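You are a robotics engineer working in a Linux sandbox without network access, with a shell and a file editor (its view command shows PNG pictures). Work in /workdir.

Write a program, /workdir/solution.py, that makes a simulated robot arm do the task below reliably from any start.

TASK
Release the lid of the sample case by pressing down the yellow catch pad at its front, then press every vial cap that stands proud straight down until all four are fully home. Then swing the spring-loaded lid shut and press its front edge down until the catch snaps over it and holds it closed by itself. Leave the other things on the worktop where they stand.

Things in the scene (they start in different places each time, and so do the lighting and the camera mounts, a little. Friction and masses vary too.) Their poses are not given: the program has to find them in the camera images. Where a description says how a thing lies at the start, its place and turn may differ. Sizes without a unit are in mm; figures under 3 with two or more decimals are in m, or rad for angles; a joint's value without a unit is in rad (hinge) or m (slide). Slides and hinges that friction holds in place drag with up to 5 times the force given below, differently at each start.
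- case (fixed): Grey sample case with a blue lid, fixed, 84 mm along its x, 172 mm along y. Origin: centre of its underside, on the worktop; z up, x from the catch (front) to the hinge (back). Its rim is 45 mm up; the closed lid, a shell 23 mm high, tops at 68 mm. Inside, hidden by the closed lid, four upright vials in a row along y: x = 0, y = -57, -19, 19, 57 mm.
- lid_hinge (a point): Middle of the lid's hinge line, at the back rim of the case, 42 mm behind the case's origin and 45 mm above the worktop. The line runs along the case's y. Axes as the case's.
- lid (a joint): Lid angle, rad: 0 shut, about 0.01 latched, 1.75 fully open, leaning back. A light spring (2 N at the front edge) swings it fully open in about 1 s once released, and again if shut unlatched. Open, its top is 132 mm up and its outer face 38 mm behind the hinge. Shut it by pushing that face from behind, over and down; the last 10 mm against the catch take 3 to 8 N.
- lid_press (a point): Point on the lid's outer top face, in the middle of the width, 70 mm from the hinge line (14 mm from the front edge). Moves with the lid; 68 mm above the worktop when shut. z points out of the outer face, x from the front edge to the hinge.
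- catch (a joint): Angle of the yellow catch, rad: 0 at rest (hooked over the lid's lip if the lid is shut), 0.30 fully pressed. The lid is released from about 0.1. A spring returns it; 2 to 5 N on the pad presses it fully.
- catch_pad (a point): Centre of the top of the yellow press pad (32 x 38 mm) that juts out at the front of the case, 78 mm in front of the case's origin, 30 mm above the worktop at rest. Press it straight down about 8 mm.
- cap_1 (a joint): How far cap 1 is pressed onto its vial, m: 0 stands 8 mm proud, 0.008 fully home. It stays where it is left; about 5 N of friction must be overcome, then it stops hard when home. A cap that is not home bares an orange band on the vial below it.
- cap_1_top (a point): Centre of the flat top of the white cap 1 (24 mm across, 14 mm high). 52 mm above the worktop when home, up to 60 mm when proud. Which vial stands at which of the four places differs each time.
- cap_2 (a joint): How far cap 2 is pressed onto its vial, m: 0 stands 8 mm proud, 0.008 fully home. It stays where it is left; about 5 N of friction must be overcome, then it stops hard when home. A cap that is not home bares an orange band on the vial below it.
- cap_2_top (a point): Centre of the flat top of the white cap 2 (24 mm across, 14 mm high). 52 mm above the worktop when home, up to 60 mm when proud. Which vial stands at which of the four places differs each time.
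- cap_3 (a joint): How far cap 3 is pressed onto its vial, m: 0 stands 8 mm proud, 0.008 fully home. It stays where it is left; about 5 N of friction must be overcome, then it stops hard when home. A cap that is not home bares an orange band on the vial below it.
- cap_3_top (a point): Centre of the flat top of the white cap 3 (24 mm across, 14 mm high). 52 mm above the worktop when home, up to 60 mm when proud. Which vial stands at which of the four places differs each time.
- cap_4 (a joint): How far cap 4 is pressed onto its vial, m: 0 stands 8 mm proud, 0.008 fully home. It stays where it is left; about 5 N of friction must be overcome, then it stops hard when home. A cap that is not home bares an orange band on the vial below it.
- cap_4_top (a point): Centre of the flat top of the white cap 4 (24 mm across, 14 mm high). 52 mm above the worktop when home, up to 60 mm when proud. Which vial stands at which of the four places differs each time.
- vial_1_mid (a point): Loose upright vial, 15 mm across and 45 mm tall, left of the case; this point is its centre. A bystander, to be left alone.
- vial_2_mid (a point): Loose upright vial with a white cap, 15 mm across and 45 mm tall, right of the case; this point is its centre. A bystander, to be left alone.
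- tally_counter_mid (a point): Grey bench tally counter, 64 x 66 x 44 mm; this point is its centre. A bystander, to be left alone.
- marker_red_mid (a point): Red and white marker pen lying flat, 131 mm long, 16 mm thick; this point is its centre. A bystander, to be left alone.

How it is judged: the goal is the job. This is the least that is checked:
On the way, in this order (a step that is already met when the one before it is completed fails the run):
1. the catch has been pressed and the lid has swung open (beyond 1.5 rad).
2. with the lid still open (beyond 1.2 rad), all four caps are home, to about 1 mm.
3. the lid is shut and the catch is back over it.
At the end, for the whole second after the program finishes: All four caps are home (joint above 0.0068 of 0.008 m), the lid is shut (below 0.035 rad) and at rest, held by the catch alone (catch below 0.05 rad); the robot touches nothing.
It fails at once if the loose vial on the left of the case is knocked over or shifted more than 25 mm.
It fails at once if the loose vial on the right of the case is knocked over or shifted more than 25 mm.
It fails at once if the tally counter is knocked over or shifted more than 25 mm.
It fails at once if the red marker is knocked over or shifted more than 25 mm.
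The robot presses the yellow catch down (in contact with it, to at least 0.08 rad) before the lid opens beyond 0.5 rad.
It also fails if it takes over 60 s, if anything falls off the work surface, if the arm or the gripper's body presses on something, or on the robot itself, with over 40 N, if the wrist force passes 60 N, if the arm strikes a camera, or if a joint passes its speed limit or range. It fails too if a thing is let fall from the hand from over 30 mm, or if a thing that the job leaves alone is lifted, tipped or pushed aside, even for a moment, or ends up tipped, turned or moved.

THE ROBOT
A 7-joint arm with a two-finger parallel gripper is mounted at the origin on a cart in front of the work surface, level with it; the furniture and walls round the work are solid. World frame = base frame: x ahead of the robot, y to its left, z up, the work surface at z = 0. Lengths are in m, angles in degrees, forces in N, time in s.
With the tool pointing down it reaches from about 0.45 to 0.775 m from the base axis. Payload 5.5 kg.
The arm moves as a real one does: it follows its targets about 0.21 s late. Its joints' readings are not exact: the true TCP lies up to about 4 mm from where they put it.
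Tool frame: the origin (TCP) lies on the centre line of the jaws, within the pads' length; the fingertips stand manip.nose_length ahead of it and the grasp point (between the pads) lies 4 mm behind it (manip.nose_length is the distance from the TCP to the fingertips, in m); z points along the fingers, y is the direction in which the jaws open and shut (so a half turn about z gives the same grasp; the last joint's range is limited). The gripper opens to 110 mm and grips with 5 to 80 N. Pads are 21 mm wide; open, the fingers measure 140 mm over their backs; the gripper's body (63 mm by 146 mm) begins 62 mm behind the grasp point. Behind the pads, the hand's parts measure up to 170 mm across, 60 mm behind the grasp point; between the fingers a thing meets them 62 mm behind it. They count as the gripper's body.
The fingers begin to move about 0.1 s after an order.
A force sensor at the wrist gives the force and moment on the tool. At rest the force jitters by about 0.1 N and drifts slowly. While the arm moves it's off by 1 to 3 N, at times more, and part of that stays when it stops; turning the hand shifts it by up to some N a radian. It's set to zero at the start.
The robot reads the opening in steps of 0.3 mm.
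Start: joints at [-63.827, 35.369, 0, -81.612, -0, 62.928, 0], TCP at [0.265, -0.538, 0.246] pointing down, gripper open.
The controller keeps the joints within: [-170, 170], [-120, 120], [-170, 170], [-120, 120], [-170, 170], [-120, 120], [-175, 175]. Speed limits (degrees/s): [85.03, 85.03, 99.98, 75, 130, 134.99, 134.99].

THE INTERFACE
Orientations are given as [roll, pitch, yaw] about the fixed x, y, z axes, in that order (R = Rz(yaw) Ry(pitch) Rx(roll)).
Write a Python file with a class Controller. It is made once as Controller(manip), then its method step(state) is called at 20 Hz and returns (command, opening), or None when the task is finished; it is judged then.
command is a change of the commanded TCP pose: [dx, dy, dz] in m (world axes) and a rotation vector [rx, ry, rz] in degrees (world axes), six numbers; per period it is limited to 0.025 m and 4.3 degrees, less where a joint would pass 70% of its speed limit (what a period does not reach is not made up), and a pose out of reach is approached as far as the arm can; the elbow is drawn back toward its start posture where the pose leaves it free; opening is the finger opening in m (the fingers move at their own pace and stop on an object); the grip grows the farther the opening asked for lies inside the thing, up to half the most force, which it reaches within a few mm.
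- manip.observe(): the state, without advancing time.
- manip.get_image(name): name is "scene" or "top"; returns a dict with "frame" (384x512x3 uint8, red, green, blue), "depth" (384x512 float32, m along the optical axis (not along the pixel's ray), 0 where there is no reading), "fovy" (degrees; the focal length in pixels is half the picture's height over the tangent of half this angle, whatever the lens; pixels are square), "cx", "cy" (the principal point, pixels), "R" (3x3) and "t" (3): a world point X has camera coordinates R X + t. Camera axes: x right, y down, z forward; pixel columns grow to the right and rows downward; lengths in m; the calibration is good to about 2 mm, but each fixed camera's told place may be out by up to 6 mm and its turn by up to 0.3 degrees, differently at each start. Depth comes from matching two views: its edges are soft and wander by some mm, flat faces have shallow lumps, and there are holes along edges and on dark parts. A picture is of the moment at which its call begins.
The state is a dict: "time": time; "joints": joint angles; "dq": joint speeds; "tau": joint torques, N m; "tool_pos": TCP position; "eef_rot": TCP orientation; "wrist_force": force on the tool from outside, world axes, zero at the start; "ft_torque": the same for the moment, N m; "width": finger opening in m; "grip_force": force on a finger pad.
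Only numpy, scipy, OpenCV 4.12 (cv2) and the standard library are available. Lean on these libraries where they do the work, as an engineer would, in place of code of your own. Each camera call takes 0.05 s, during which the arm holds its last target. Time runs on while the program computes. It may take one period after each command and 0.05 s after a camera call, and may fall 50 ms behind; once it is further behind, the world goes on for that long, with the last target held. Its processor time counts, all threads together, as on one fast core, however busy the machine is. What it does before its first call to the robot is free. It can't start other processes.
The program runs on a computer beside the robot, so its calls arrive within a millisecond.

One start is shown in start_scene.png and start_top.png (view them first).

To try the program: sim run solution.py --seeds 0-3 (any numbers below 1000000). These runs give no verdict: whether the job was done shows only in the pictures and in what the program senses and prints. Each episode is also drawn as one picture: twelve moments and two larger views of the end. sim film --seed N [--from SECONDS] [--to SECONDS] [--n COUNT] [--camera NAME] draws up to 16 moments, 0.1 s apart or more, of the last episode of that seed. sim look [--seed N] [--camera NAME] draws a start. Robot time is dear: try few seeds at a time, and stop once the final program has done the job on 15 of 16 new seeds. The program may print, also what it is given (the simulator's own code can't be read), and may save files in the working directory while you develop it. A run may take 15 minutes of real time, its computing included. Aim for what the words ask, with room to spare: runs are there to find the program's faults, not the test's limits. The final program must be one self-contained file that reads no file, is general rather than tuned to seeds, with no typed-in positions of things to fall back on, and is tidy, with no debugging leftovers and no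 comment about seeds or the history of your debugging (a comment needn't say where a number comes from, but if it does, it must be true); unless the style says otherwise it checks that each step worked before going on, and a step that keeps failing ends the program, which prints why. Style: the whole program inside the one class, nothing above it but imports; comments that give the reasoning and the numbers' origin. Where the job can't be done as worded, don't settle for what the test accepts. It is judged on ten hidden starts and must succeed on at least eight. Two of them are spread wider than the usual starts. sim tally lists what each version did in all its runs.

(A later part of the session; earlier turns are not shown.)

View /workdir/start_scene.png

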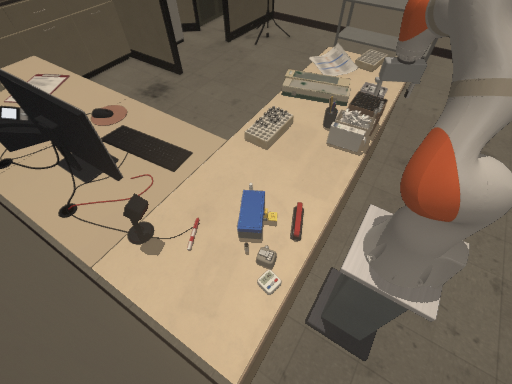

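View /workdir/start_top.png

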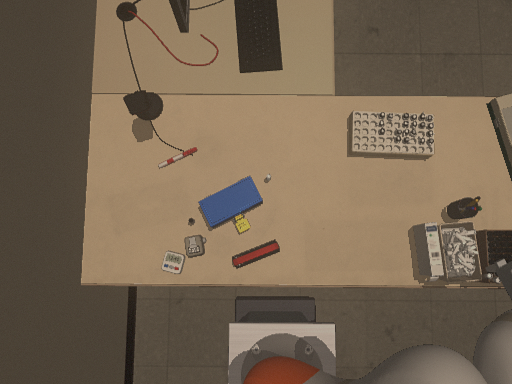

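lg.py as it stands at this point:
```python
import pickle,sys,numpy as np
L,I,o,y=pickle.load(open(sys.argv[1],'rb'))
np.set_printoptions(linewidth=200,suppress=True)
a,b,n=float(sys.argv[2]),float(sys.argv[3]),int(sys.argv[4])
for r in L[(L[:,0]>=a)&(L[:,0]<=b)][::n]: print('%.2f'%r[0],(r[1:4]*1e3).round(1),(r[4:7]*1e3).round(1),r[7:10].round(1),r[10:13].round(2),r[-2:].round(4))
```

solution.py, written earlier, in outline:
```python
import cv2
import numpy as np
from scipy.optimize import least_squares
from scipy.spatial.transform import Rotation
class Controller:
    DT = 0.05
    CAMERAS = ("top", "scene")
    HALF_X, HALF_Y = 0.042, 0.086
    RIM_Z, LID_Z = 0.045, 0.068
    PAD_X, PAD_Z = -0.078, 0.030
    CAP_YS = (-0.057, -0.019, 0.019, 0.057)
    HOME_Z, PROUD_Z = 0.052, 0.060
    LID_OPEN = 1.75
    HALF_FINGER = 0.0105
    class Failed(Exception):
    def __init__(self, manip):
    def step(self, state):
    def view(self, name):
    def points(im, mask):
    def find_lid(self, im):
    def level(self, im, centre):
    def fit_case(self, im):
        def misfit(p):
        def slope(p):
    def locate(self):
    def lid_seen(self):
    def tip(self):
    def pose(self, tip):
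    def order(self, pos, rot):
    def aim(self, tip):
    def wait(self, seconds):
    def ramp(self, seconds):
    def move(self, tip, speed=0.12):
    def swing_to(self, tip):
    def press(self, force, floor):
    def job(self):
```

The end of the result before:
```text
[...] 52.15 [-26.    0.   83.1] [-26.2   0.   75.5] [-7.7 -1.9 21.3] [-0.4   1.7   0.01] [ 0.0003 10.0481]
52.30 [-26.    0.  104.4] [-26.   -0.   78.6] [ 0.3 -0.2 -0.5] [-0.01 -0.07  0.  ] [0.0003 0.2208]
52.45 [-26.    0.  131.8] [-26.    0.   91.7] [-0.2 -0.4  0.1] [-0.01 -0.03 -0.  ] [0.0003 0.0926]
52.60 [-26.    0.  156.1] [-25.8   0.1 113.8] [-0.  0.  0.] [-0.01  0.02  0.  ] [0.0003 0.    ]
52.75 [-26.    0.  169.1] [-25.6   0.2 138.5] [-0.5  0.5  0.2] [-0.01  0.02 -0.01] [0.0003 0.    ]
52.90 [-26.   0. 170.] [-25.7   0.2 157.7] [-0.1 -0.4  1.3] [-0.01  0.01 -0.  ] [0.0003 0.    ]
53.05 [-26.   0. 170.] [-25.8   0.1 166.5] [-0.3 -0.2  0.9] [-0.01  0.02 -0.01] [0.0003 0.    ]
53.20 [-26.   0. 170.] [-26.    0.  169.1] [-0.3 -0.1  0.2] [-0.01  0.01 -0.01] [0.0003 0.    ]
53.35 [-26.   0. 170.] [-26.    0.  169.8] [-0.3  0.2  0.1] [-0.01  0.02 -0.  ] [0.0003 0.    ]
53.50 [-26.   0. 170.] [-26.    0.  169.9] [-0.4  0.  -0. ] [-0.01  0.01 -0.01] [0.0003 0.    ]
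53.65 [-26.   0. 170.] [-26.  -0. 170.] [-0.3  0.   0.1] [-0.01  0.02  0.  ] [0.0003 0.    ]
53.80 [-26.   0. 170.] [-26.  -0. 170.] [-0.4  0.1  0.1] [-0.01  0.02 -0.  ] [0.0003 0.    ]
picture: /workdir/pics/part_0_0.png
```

```bash
cd /workdir; python3 - <<'E'
s=open('dev.py').read()
s+='''
    def press2(self, force, floor, slope, v):
        yield from self.wait(0.5)
        zero = self.state["wrist_force"][2]; held=0
        while held < 14 and self.tip()[2] > floor:
            f = self.state["wrist_force"][2] - zero
            held += f > 0.9 * force
            yield self.aim(self.target - np.array([slope, 0, 1])*v * self.DT * np.clip(1 - f / force, -1, 1))
    def job(self):
        self.locate()
        yield from self.wait(0.05)
        x = -0.088
        yield from self.swing_to([x, 0, 0.20])
        yield from self.move([x, 0, self.PAD_Z + 0.003], 0.15)
        yield from self.press2(14, 0.015,0,.005)
        yield from self.wait(0.5)
        yield from self.move([x, 0, 0.16])
        yield from self.move([0.11, 0, 0.16])
        yield from self.move([0.11, 0, 0.105])
        def arc(t):
            s = np.interp(t, [0, 1.2], [0.070, 0.062])
            return [self.HALF_X - s*np.cos(t) + 0.023*np.sin(t) + self.HALF_FINGER, 0, self.RIM_Z + s*np.sin(t) + 0.023*np.cos(t)]
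        yield from self.move(arc(1.75), 0.06)
        for s in self.ramp(3):
            yield self.aim(arc(1.75 + s * (0.17 - 1.75)))
        yield from self.press2(38, 0.06, 0.8,.004)
        yield from self.move([-0.026, 0, 0.17])
        yield from self.wait(1)
        self.lid_seen()
'''
open('exp.py','w').write(s)
E
sim run exp.py --seeds 0; python3 lg.py data/log_530_50.pkl 4.5 8.6 3; echo;python3 lg.py data/log_530_50.pkl 14 30 2
```

```text
seed 0: ran (24.3 s)
  peaks (forces smoothed over 0.04 s; joint_speed as a share of its limit): {'wrist_N': 43.13, 'joint_speed': 0.43}
  printed:
    case [[0.533, 0.0554, 5.9467], [0.5281, 0.0464, 5.9451]]
    lid 22.9 top 0 3 5
    lid 22.9 scene 0 445 0
    /workdir/data/log_530_50.pkl
seed 0 drawn, picture: /workdir/pics/film_23_0.png
1 run
4.50 [-88.    0.   32.3] [-88.    0.   33.1] [-0.2 -0.  -0.1] [-0.01  0.01 -0.  ] [0.0003 0.    ]
4.65 [-88.    0.   31.5] [-88.   -0.   32.6] [-0.3  0.1 -0. ] [-0.02  0.02 -0.  ] [0.0003 0.    ]
4.80 [-88.    0.   30.8] [-88.   0.  32.] [-0.3 -0.1 -0.1] [-0.02  0.02 -0.  ] [0.0003 0.    ]
4.95 [-88.   0.  30.] [-88.    0.   31.3] [-0.3  0.1 -0.1] [-0.01  0.02 -0.  ] [0.0003 0.    ]
5.10 [-88.    0.   29.3] [-88.    0.   30.6] [-0.4 -0.1 -0.1] [-0.01  0.02 -0.01] [0.0003 0.    ]
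5.25 [-88.    0.   28.5] [-88.   -0.   29.8] [-0.4 -0.4  0.1] [-0.02  0.02  0.  ] [0.0003 0.    ]
5.40 [-88.    0.   27.8] [-88.    0.   29.1] [-0.7 -0.   1.7] [-0.03  0.07 -0.01] [0.0003 0.9422]
5.55 [-88.    0.   27.2] [-88.    0.   28.4] [-1.8 -0.3  4. ] [-0.06  0.28 -0.  ] [0.0003 1.8548]
5.70 [-88.    0.   26.7] [-88.1  -0.   27.7] [-2.3 -0.3  3.8] [-0.06  0.35 -0.  ] [0.0003 1.8668]
5.85 [-88.    0.   26.2] [-88.1  -0.   27.1] [-2.3 -0.2  3.6] [-0.04  0.39 -0.01] [0.0003 1.7747]
6.00 [-88.    0.   25.6] [-88.1   0.   26.6] [-2.3 -0.2  4.7] [-0.06  0.4  -0.01] [0.0003 2.3388]
6.15 [-88.    0.   25.1] [-88.1  -0.   26.1] [-2.5 -0.3  4.6] [-0.07  0.42  0.  ] [0.0003 2.4477]
6.30 [-88.    0.   24.7] [-88.1   0.   25.5] [-2.6 -0.4  4.8] [-0.06  0.42 -0.  ] [0.0003 2.5442]
6.45 [-88.    0.   24.2] [-88.1  -0.   25.1] [-2.5 -0.3  5. ] [-0.07  0.4  -0.01] [0.0003 2.6296]
6.60 [-88.    0.   23.7] [-88.1  -0.   24.6] [-2.3 -0.5  5.2] [-0.09  0.37 -0.01] [0.0003 2.7065]
6.75 [-88.    0.   23.2] [-88.1   0.   24.1] [-2.1 -0.4  5.4] [-0.11  0.32 -0.01] [0.0003 2.7765]
6.90 [-88.    0.   22.8] [-88.    0.   23.6] [-2.  -0.7  5.8] [-0.12  0.27 -0.01] [0.0003 2.839 ]
7.05 [-88.    0.   22.4] [-88.    0.   23.2] [-1.5 -0.8  5.8] [-0.15  0.19 -0.01] [0.0003 2.8943]
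7.20 [-88.    0.   21.9] [-88.    0.   22.8] [-1.2 -0.7  6. ] [-0.17  0.11 -0.01] [0.0003 2.94  ]
7.35 [-88.    0.   21.7] [-87.9   0.   22.4] [-2.  -1.3 13.1] [-0.31  0.23 -0.02] [0.0003 6.454 ]
7.50 [-88.   0.  22.] [-87.9   0.   22.2] [-4.1 -2.7 23.5] [-0.52  0.54 -0.04] [ 0.0003 11.763 ]
7.65 [-88.    0.   22.5] [-87.9   0.   22.2] [-4.  -2.6 21.5] [-0.52  0.52 -0.03] [ 0.0003 10.7479]
7.80 [-88.    0.   22.6] [-87.9   0.   22.4] [-2.1 -1.4 10.8] [-0.33  0.28 -0.02] [0.0003 5.427 ]
7.95 [-88.    0.   22.2] [-88.    0.   22.6] [-1.5 -0.2  5.7] [-0.07  0.21 -0.01] [0.0003 2.8926]
8.10 [-88.    0.   21.8] [-87.9   0.   22.5] [-1.2 -0.9  9.1] [-0.23  0.13 -0.01] [0.0003 4.4723]
8.25 [-88.    0.   21.9] [-87.9   0.   22.3] [-3.  -2.1 18.4] [-0.42  0.38 -0.03] [0.0003 9.1105]
8.40 [-88.    0.   22.3] [-87.9   0.   22.2] [-3.8 -2.5 21.7] [-0.5   0.5  -0.03] [ 0.0003 10.888 ]
8.55 [-88.    0.   22.3] [-87.9   0.   22.3] [-3.2 -2.1 15.8] [-0.43  0.4  -0.03] [0.0003 7.9822]

14.00 [ 43.4   0.  111.2] [ 57.3   0.  110.9] [ 1.5 -0.1  2.8] [-0.05 -0.33 -0.01] [0.0003 1.0791]
14.10 [ 37.7   0.  110.7] [ 52.2   0.  111.2] [ 1.2 -0.2  3. ] [-0.07 -0.3  -0.  ] [0.0003 1.1028]
14.20 [ 32.    0.  109.7] [ 46.8   0.1 111.2] [ 1.3 -0.3  2.8] [-0.08 -0.25 -0.  ] [0.0003 1.1129]
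14.30 [ 26.4   0.  108.2] [ 41.2   0.1 110.9] [ 1.1 -0.3  3. ] [-0.11 -0.22 -0.01] [0.0003 1.1308]
14.40 [ 21.    0.  106.3] [ 35.5   0.1 110.1] [ 1.2 -1.   3. ] [-0.13 -0.16  0.  ] [0.0003 1.1507]
14.50 [ 15.9   0.  103.9] [ 29.9   0.1 108.9] [ 0.6 -0.3  3.2] [-0.12 -0.13  0.  ] [0.0003 1.115 ]
14.60 [ 11.1   0.  101.3] [ 24.4   0.  107.2] [ 0.3 -0.4  2.9] [-0.12 -0.1   0.  ] [0.0003 1.0873]
14.70 [ 6.8  0.  98.4] [ 19.2   0.1 105.1] [ 0.2 -0.6  2.7] [-0.13 -0.05 -0.  ] [0.0003 1.0831]
14.80 [ 2.9  0.  95.5] [ 14.2   0.  102.7] [-0.1 -0.8  3.2] [-0.15 -0.01  0.01] [0.0003 1.0869]
14.90 [-0.5  0.  92.5] [  9.6   0.  100. ] [-0.5 -1.1  2.7] [-0.16  0.05  0.01] [0.0003 1.0948]
15.00 [-3.4  0.  89.6] [ 5.5  0.  97.2] [-0.7 -1.1  2.6] [-0.18  0.08  0.  ] [0.0003 1.0627]
15.10 [-5.8  0.  86.9] [ 1.8 -0.  94.2] [-1.  -0.8  3.1] [-0.23  0.14  0.01] [0.0003 1.0801]
15.20 [-7.7  0.  84.5] [-1.4 -0.  91.3] [-0.7 -1.4  2.5] [-0.25  0.11  0.01] [0.0003 1.0037]
15.30 [-9.3  0.  82.6] [-4.1 -0.1 88.6] [-0.6 -1.5  1.9] [-0.28  0.07  0.01] [0.0003 0.9119]
15.40 [-10.4   0.   81. ] [-6.3 -0.1 86.1] [-0.2 -1.6  1.8] [-0.3   0.01  0.01] [0.0003 0.804 ]
15.50 [-11.1   0.   79.9] [-8. -0. 84.] [ 0.4 -1.6  1.5] [-0.29 -0.09  0.01] [0.0003 0.6826]
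15.60 [-11.4   0.   79.4] [-9.4 -0.  82.2] [ 0.8 -1.1  1.1] [-0.18 -0.16  0.  ] [0.0003 0.57  ]
15.70 [-11.5   0.   79.3] [-10.3  -0.   80.9] [ 0.7 -0.6  0.9] [-0.13 -0.17  0.  ] [0.0003 0.5332]
15.80 [-11.5   0.   79.3] [-10.9  -0.   80.1] [ 0.7 -0.4  0.7] [-0.1  -0.17 -0.  ] [0.0003 0.5008]
15.90 [-11.5   0.   79.3] [-11.2  -0.   79.7] [ 0.8 -0.5  0.8] [-0.1  -0.17 -0.01] [0.0003 0.4891]
16.00 [-11.5   0.   79.3] [-11.3  -0.   79.5] [ 0.7 -0.4  1. ] [-0.1  -0.17 -0.  ] [0.0003 0.4901]
16.10 [-11.5   0.   79.3] [-11.4  -0.   79.4] [ 0.9 -0.3  1. ] [-0.1  -0.18  0.  ] [0.0003 0.4819]
16.20 [-11.6   0.   79.1] [-11.4  -0.   79.4] [ 0.7 -0.5  0.9] [-0.1  -0.17 -0.  ] [0.0003 0.4868]
16.30 [-12.    0.   78.7] [-11.4  -0.   79.4] [ 0.8 -0.5  0.8] [-0.11 -0.17 -0.  ] [0.0003 0.4882]
16.40 [-12.3   0.   78.3] [-11.5  -0.   79.2] [ 0.6 -0.6  1. ] [-0.09 -0.18  0.  ] [0.0003 0.4989]
16.50 [-12.6   0.   77.9] [-11.7   0.   78.9] [ 0.8 -0.2  0.8] [-0.07 -0.19  0.  ] [0.0003 0.4963]
16.60 [-12.9   0.   77.5] [-12.    0.   78.6] [ 0.8 -0.3  1. ] [-0.05 -0.19 -0.  ] [0.0003 0.4949]
16.70 [-13.2   0.   77.1] [-12.3   0.   78.2] [ 0.7 -0.1  0.8] [-0.04 -0.17 -0.  ] [0.0003 0.4944]
16.80 [-13.6   0.   76.7] [-12.6   0.   77.8] [ 0.8 -0.   1. ] [-0.03 -0.18  0.  ] [0.0003 0.4953]
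16.90 [-13.9   0.   76.3] [-12.9   0.   77.4] [1. 0. 1.] [-0.03 -0.19 -0.  ] [0.0003 0.4946]
17.00 [-14.2   0.   75.9] [-13.3   0.   77. ] [ 0.8 -0.2  1. ] [-0.03 -0.19 -0.  ] [0.0003 0.4947]
17.10 [-14.5   0.   75.5] [-13.6   0.   76.6] [0.9 0.  1.2] [-0.03 -0.18 -0.01] [0.0003 0.4954]
17.20 [-14.8   0.   75.1] [-13.9   0.   76.2] [ 0.9 -0.2  1.1] [-0.02 -0.18 -0.01] [0.0003 0.4953]
17.30 [-15.2   0.   74.7] [-14.2   0.   75.8] [ 0.7 -0.3  1. ] [-0.02 -0.19  0.  ] [0.0003 0.4964]
17.40 [-15.5   0.   74.3] [-14.5   0.   75.4] [ 0.6 -0.3  1. ] [-0.02 -0.19 -0.01] [0.0003 0.4971]
17.50 [-15.8   0.   73.9] [-14.9   0.   75. ] [ 0.7 -0.3  0.9] [-0.03 -0.18 -0.  ] [0.0003 0.4975]
17.60 [-16.1   0.   73.5] [-15.1   0.   74.6] [ 1.9 -0.7  3.2] [-0.1 -0.4  0. ] [0.0003 1.851 ]
17.70 [-16.4   0.   73.2] [-15.2   0.   74.4] [ 2.5 -1.7 10.4] [-0.31 -0.48  0.01] [0.0003 5.357 ]
17.80 [-16.5   0.   73. ] [-15.3   0.1  74.2] [ 3.  -2.6 18.1] [-0.55 -0.52  0.01] [0.0003 9.1263]
17.90 [-16.7   0.   72.8] [-15.3   0.1  74.1] [ 3.3 -3.7 24.9] [-0.77 -0.53  0.02] [ 0.0003 12.5515]
18.00 [-16.8   0.   72.7] [-15.4   0.1  74. ] [ 3.6 -4.5 30.5] [-0.94 -0.53  0.03] [ 0.0003 15.3442]
18.10 [-16.8   0.   72.7] [-15.4   0.1  73.9] [ 3.8 -5.3 34.6] [-1.07 -0.53  0.03] [ 0.0003 17.4176]
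18.20 [-17.    0.   72.4] [-15.9   0.1  73.3] [ 5.5 -1.7  5.1] [-0.3  -1.15  0.01] [0.0003 3.1031]
18.30 [-17.3   0.   72. ] [-16.1   0.1  73. ] [ 5.3 -1.1  4.9] [-0.21 -0.99  0.01] [0.0003 2.4867]
18.40 [-17.6   0.   71.7] [-16.4   0.1  72.7] [ 5.1 -0.8  4.5] [-0.17 -1.02  0.  ] [0.0003 2.5131]
18.50 [-17.9   0.   71.3] [-16.7   0.1  72.4] [ 4.3 -0.7  4.1] [-0.1  -0.86  0.  ] [0.0003 2.1136]
18.60 [-18.2   0.   70.9] [-17.    0.1  72.1] [ 3.5 -0.4  3.9] [-0.07 -0.76 -0.  ] [0.0003 1.9628]
18.70 [-18.5   0.   70.6] [-17.3   0.1  71.7] [ 3.4 -0.2  3.4] [-0.04 -0.67  0.  ] [0.0003 1.7651]
18.80 [-18.8   0.   70.2] [-17.6   0.1  71.3] [ 2.7 -0.   2.9] [-0.02 -0.6  -0.01] [0.0003 1.5753]
18.90 [-19.1   0.   69.8] [-18.    0.1  70.9] [ 2.5 -0.1  2.5] [-0.   -0.51 -0.01] [0.0003 1.3511]
19.00 [-19.4   0.   69.4] [-18.4   0.1  70.5] [ 2.1 -0.3  2.2] [-0.   -0.42 -0.  ] [0.0003 1.0998]
19.10 [-19.7   0.   69. ] [-18.7   0.   70.1] [ 1.8 -0.   1.9] [-0.   -0.34 -0.01] [0.0003 0.9031]
19.20 [-20.    0.   68.6] [-19.    0.1  69.7] [ 1.3 -0.1  1.6] [-0.   -0.28 -0.01] [0.0003 0.7709]
19.30 [-20.3   0.   68.2] [-19.4   0.   69.3] [ 0.7 -0.1  1.3] [-0.   -0.21 -0.01] [0.0003 0.5996]
19.40 [-20.7   0.   67.8] [-19.7   0.   68.9] [ 0.5 -0.3  0.8] [-0.01 -0.14 -0.01] [0.0003 0.4186]
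19.50 [-21.    0.   67.4] [-20.1   0.   68.5] [ 0.1 -0.   0.6] [-0.01 -0.06 -0.  ] [0.0003 0.2214]
19.60 [-21.3   0.   67. ] [-20.5   0.   68.1] [-0.1  0.1  0.1] [-0.01  0.01 -0.01] [0.0003 0.0114]
19.70 [-21.6   0.   66.6] [-20.8   0.   67.7] [ 0.7 -0.3  1.1] [-0.07 -0.16 -0.  ] [0.0003 0.5114]
19.80 [-21.9   0.   66.2] [-21.    0.   67.3] [0.6 0.1 1.3] [-0.03 -0.16 -0.01] [0.0003 0.5005]
19.90 [-22.3   0.   65.8] [-21.3   0.   66.9] [ 0.4 -0.2  1.2] [-0.02 -0.17 -0.  ] [0.0003 0.5016]
20.00 [-22.5   0.   65.5] [-21.5   0.   66.7] [ 1.3 -1.6 12.6] [-0.33 -0.21 -0.  ] [0.0003 6.1684]
20.10 [-22.7   0.   65.3] [-21.5   0.1  66.6] [ 1.3 -3.3 23.1] [-0.65 -0.18  0.  ] [ 0.0003 11.3491]
20.20 [-22.7   0.   65.2] [-21.5   0.1  66.5] [ 1.4 -4.5 31.6] [-0.91 -0.15 -0.01] [ 0.0003 15.6001]
20.30 [-22.8   0.   65.2] [-21.6   0.1  66.4] [ 1.2 -5.4 37.5] [-1.1  -0.12 -0.01] [ 0.0003 18.6061]
20.40 [-22.8   0.   65.2] [-21.6   0.1  66.3] [ 1.1 -6.  41. ] [-1.21 -0.11 -0.01] [ 0.0003 20.4024]
20.50 [-22.7   0.   65.3] [-21.6   0.1  66.3] [ 1.3 -6.2 42.6] [-1.27 -0.09 -0.01] [ 0.0003 21.2173]
20.60 [-22.7   0.   65.3] [-21.6   0.1  66.3] [ 1.2 -6.2 43. ] [-1.28 -0.08 -0.01] [ 0.0003 21.3464]
20.70 [-22.7   0.   65.4] [-21.6   0.1  66.3] [ 1.1 -6.1 42.4] [-1.26 -0.07 -0.  ] [ 0.0003 21.0942]
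20.80 [-22.6   0.   65.4] [-21.6   0.1  66.3] [ 1.  -6.2 41.7] [-1.27 -0.03 -0.  ] [ 0.0003 20.7417]
20.90 [-22.6   0.   65.4] [-21.6   0.1  66.3] [ 0.8 -6.  40.9] [-1.25 -0.01 -0.  ] [ 0.0003 20.3428]
21.00 [-22.6   0.   66.2] [-21.6   0.1  66.4] [ 0.6 -6.  40.2] [-1.22 -0.01 -0.  ] [ 0.0003 19.9035]
21.10 [-22.8   0.   72.4] [-21.6   0.1  66.4] [ 1.5 -5.4 35.8] [-1.13 -0.18  0.01] [ 0.0003 17.8096]
21.20 [-23.2   0.   84.1] [-22.1   0.   67.1] [ 0.5  0.2 -0.2] [ 0.01 -0.12 -0.01] [0.0003 0.3881]
21.30 [-23.7   0.   99.8] [-22.9  -0.   71.3] [-0.7  0.4 -1.2] [-0.01  0.03 -0.  ] [0.0003 0.    ]
21.40 [-24.3   0.  117.7] [-23.1  -0.   80.2] [-0.4  0.6 -1.3] [-0.    0.01 -0.  ] [0.0003 0.    ]
21.50 [-24.9   0.  135.6] [-23.4   0.   93.1] [-0.3  0.  -1.1] [-0.01  0.01  0.  ] [0.0003 0.    ]
21.60 [-25.4   0.  151.3] [-23.8   0.1 108.8] [-0.2  0.3 -0.3] [-0.01  0.01 -0.  ] [0.0003 0.    ]
21.70 [-25.8   0.  163. ] [-24.2   0.2 125.5] [-0.5 -0.4  0.3] [-0.01  0.02 -0.  ] [0.0003 0.    ]
21.80 [-26.    0.  169.2] [-24.7   0.2 141.2] [-0.3  0.2  0.7] [-0.    0.02  0.  ] [0.0003 0.    ]
21.90 [-26.   0. 170.] [-25.1   0.2 154.1] [-0.5  0.   1.2] [-0.01  0.02 -0.  ] [0.0003 0.    ]
22.00 [-26.   0. 170.] [-25.5   0.1 162.6] [-0.6  0.2  1.4] [-0.01  0.02 -0.  ] [0.0003 0.    ]
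22.10 [-26.   0. 170.] [-25.8   0.1 166.9] [-0.3 -0.2  0.9] [-0.01  0.02 -0.01] [0.0003 0.    ]
22.20 [-26.   0. 170.] [-25.9   0.  168.7] [-0.3  0.1  0.1] [-0.01  0.02 -0.  ] [0.0003 0.    ]
22.30 [-26.   0. 170.] [-26.    0.  169.5] [-0.4  0.2  0. ] [-0.01  0.02  0.  ] [0.0003 0.    ]
22.40 [-26.   0. 170.] [-26.    0.  169.8] [-0.4  0.1  0. ] [ 0.    0.02 -0.01] [0.0003 0.    ]
22.50 [-26.   0. 170.] [-26.    0.  169.9] [-0.3  0.1 -0.1] [-0.    0.02 -0.01] [0.0003 0.    ]
22.60 [-26.   0. 170.] [-26.   0. 170.] [-0.4  0.2 -0. ] [-0.01  0.02  0.  ] [0.0003 0.    ]
22.70 [-26.   0. 170.] [-26.  -0. 170.] [-0.4  0.1 -0.1] [-0.01  0.02 -0.  ] [0.0003 0.    ]
22.80 [-26.   0. 170.] [-26.   0. 170.] [-0.3  0.1 -0.1] [-0.01  0.01 -0.  ] [0.0003 0.    ]
22.90 [-26.   0. 170.] [-26.   0. 170.] [-0.3  0.  -0.1] [-0.01  0.02  0.  ] [0.0003 0.    ]
```

```bash
cd /workdir; cat > h.py <<'E'
import pickle,glob,numpy as np,cv2
from solution import Controller
class M:
    nose_length=.008
    def observe(s): return dict(tool_pos=[0,0,0],eef_rot=[0,0,0])
    def get_image(s,k): return dict(s.d[k][0])
T=[]
for fn in sorted(glob.glob('data/s*.pkl')):
    m=M(); m.d=pickle.load(open(fn,'rb')); c=Controller(m)
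    im=c.view('scene'); p=c.fit_case(im)
    from scipy.spatial.transform import Rotation as R
    # rectify onto the case's x-z plane at the hook's near side
    xs,zs=np.meshgrid(np.arange(-110,0,.25),np.arange(90,0,-.25))
    W=R.from_euler('z',p[2]).apply(np.c_[xs.ravel(),np.full(xs.size,0),zs.ravel()]/1e3)+[p[0],p[1],0]
    q=(W@im['R'].T+im['t'])@im['K'].T; q=(q[:,:2]/q[:,2:]).astype('f4').reshape(*xs.shape,2)
    a=cv2.remap(im['frame'][:,:,::-1].copy(),q,None,cv2.INTER_CUBIC)
    for z in(30,45,68): cv2.line(a,(0,(90-z)*4),(440,(90-z)*4),(0,0,255),1)
    for x in(-42,-78): cv2.line(a,((110+x)*4,0),((110+x)*4,360),(0,0,255),1)
    T.append(a)
    for k in('top','scene'):
        im=c.view(k); p=c.fit_case(im); Y=R.from_euler('z',-p[2]).apply(c.points(im,im['yellow'])-[p[0],p[1],0]); Y=Y[(np.hypot(Y[:,0],Y[:,1])<.11)&(Y[:,2]>.018)]
        print(k,len(Y),(np.percentile(Y,[2,98],axis=0)*1e3).round().T.tolist(),end=' ')
    print()
cv2.imwrite('m.png',np.vstack([np.hstack(T[i:i+4]) for i in range(0,12,4)]))
E
python3 h.py
```

View /workdir/m.png

```text
top 157 [[-92.0, -48.0], [-18.0, 15.0], [20.0, 59.0]] scene 90 [[-91.0, -48.0], [-15.0, 17.0], [21.0, 61.0]] 
top 139 [[-92.0, -47.0], [-17.0, 17.0], [19.0, 59.0]] scene 85 [[-93.0, -54.0], [-14.0, 19.0], [19.0, 64.0]] 
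top 168 [[-91.0, -47.0], [-17.0, 14.0], [19.0, 61.0]] scene 68 [[-92.0, -52.0], [-14.0, 20.0], [18.0, 62.0]] 
top 147 [[-87.0, -47.0], [-14.0, 17.0], [20.0, 62.0]] scene 72 [[-90.0, -51.0], [-20.0, 13.0], [20.0, 61.0]] 
top 171 [[-92.0, -48.0], [-16.0, 18.0], [19.0, 61.0]] scene 96 [[-95.0, -53.0], [-16.0, 15.0], [19.0, 60.0]] 
top 168 [[-89.0, -47.0], [-17.0, 17.0], [20.0, 59.0]] scene 76 [[-95.0, -54.0], [-15.0, 20.0], [20.0, 62.0]] 
top 167 [[-92.0, -47.0], [-18.0, 16.0], [21.0, 61.0]] scene 69 [[-91.0, -48.0], [-11.0, 25.0], [19.0, 61.0]] 
top 152 [[-88.0, -48.0], [-17.0, 18.0], [20.0, 56.0]] scene 75 [[-93.0, -49.0], [-14.0, 27.0], [20.0, 58.0]] 
top 185 [[-93.0, -48.0], [-18.0, 17.0], [19.0, 58.0]] scene 83 [[-92.0, -47.0], [-20.0, 15.0], [20.0, 59.0]] 
top 152 [[-89.0, -47.0], [-17.0, 16.0], [19.0, 59.0]] scene 79 [[-89.0, -46.0], [-27.0, 13.0], [19.0, 58.0]] 
top 131 [[-89.0, -47.0], [-12.0, 16.0], [19.0, 58.0]] scene 102 [[-91.0, -46.0], [-26.0, 17.0], [19.0, 59.0]] 
top 167 [[-92.0, -47.0], [-16.0, 16.0], [20.0, 60.0]] scene 91 [[-88.0, -52.0], [-17.0, 16.0], [21.0, 62.0]]
```

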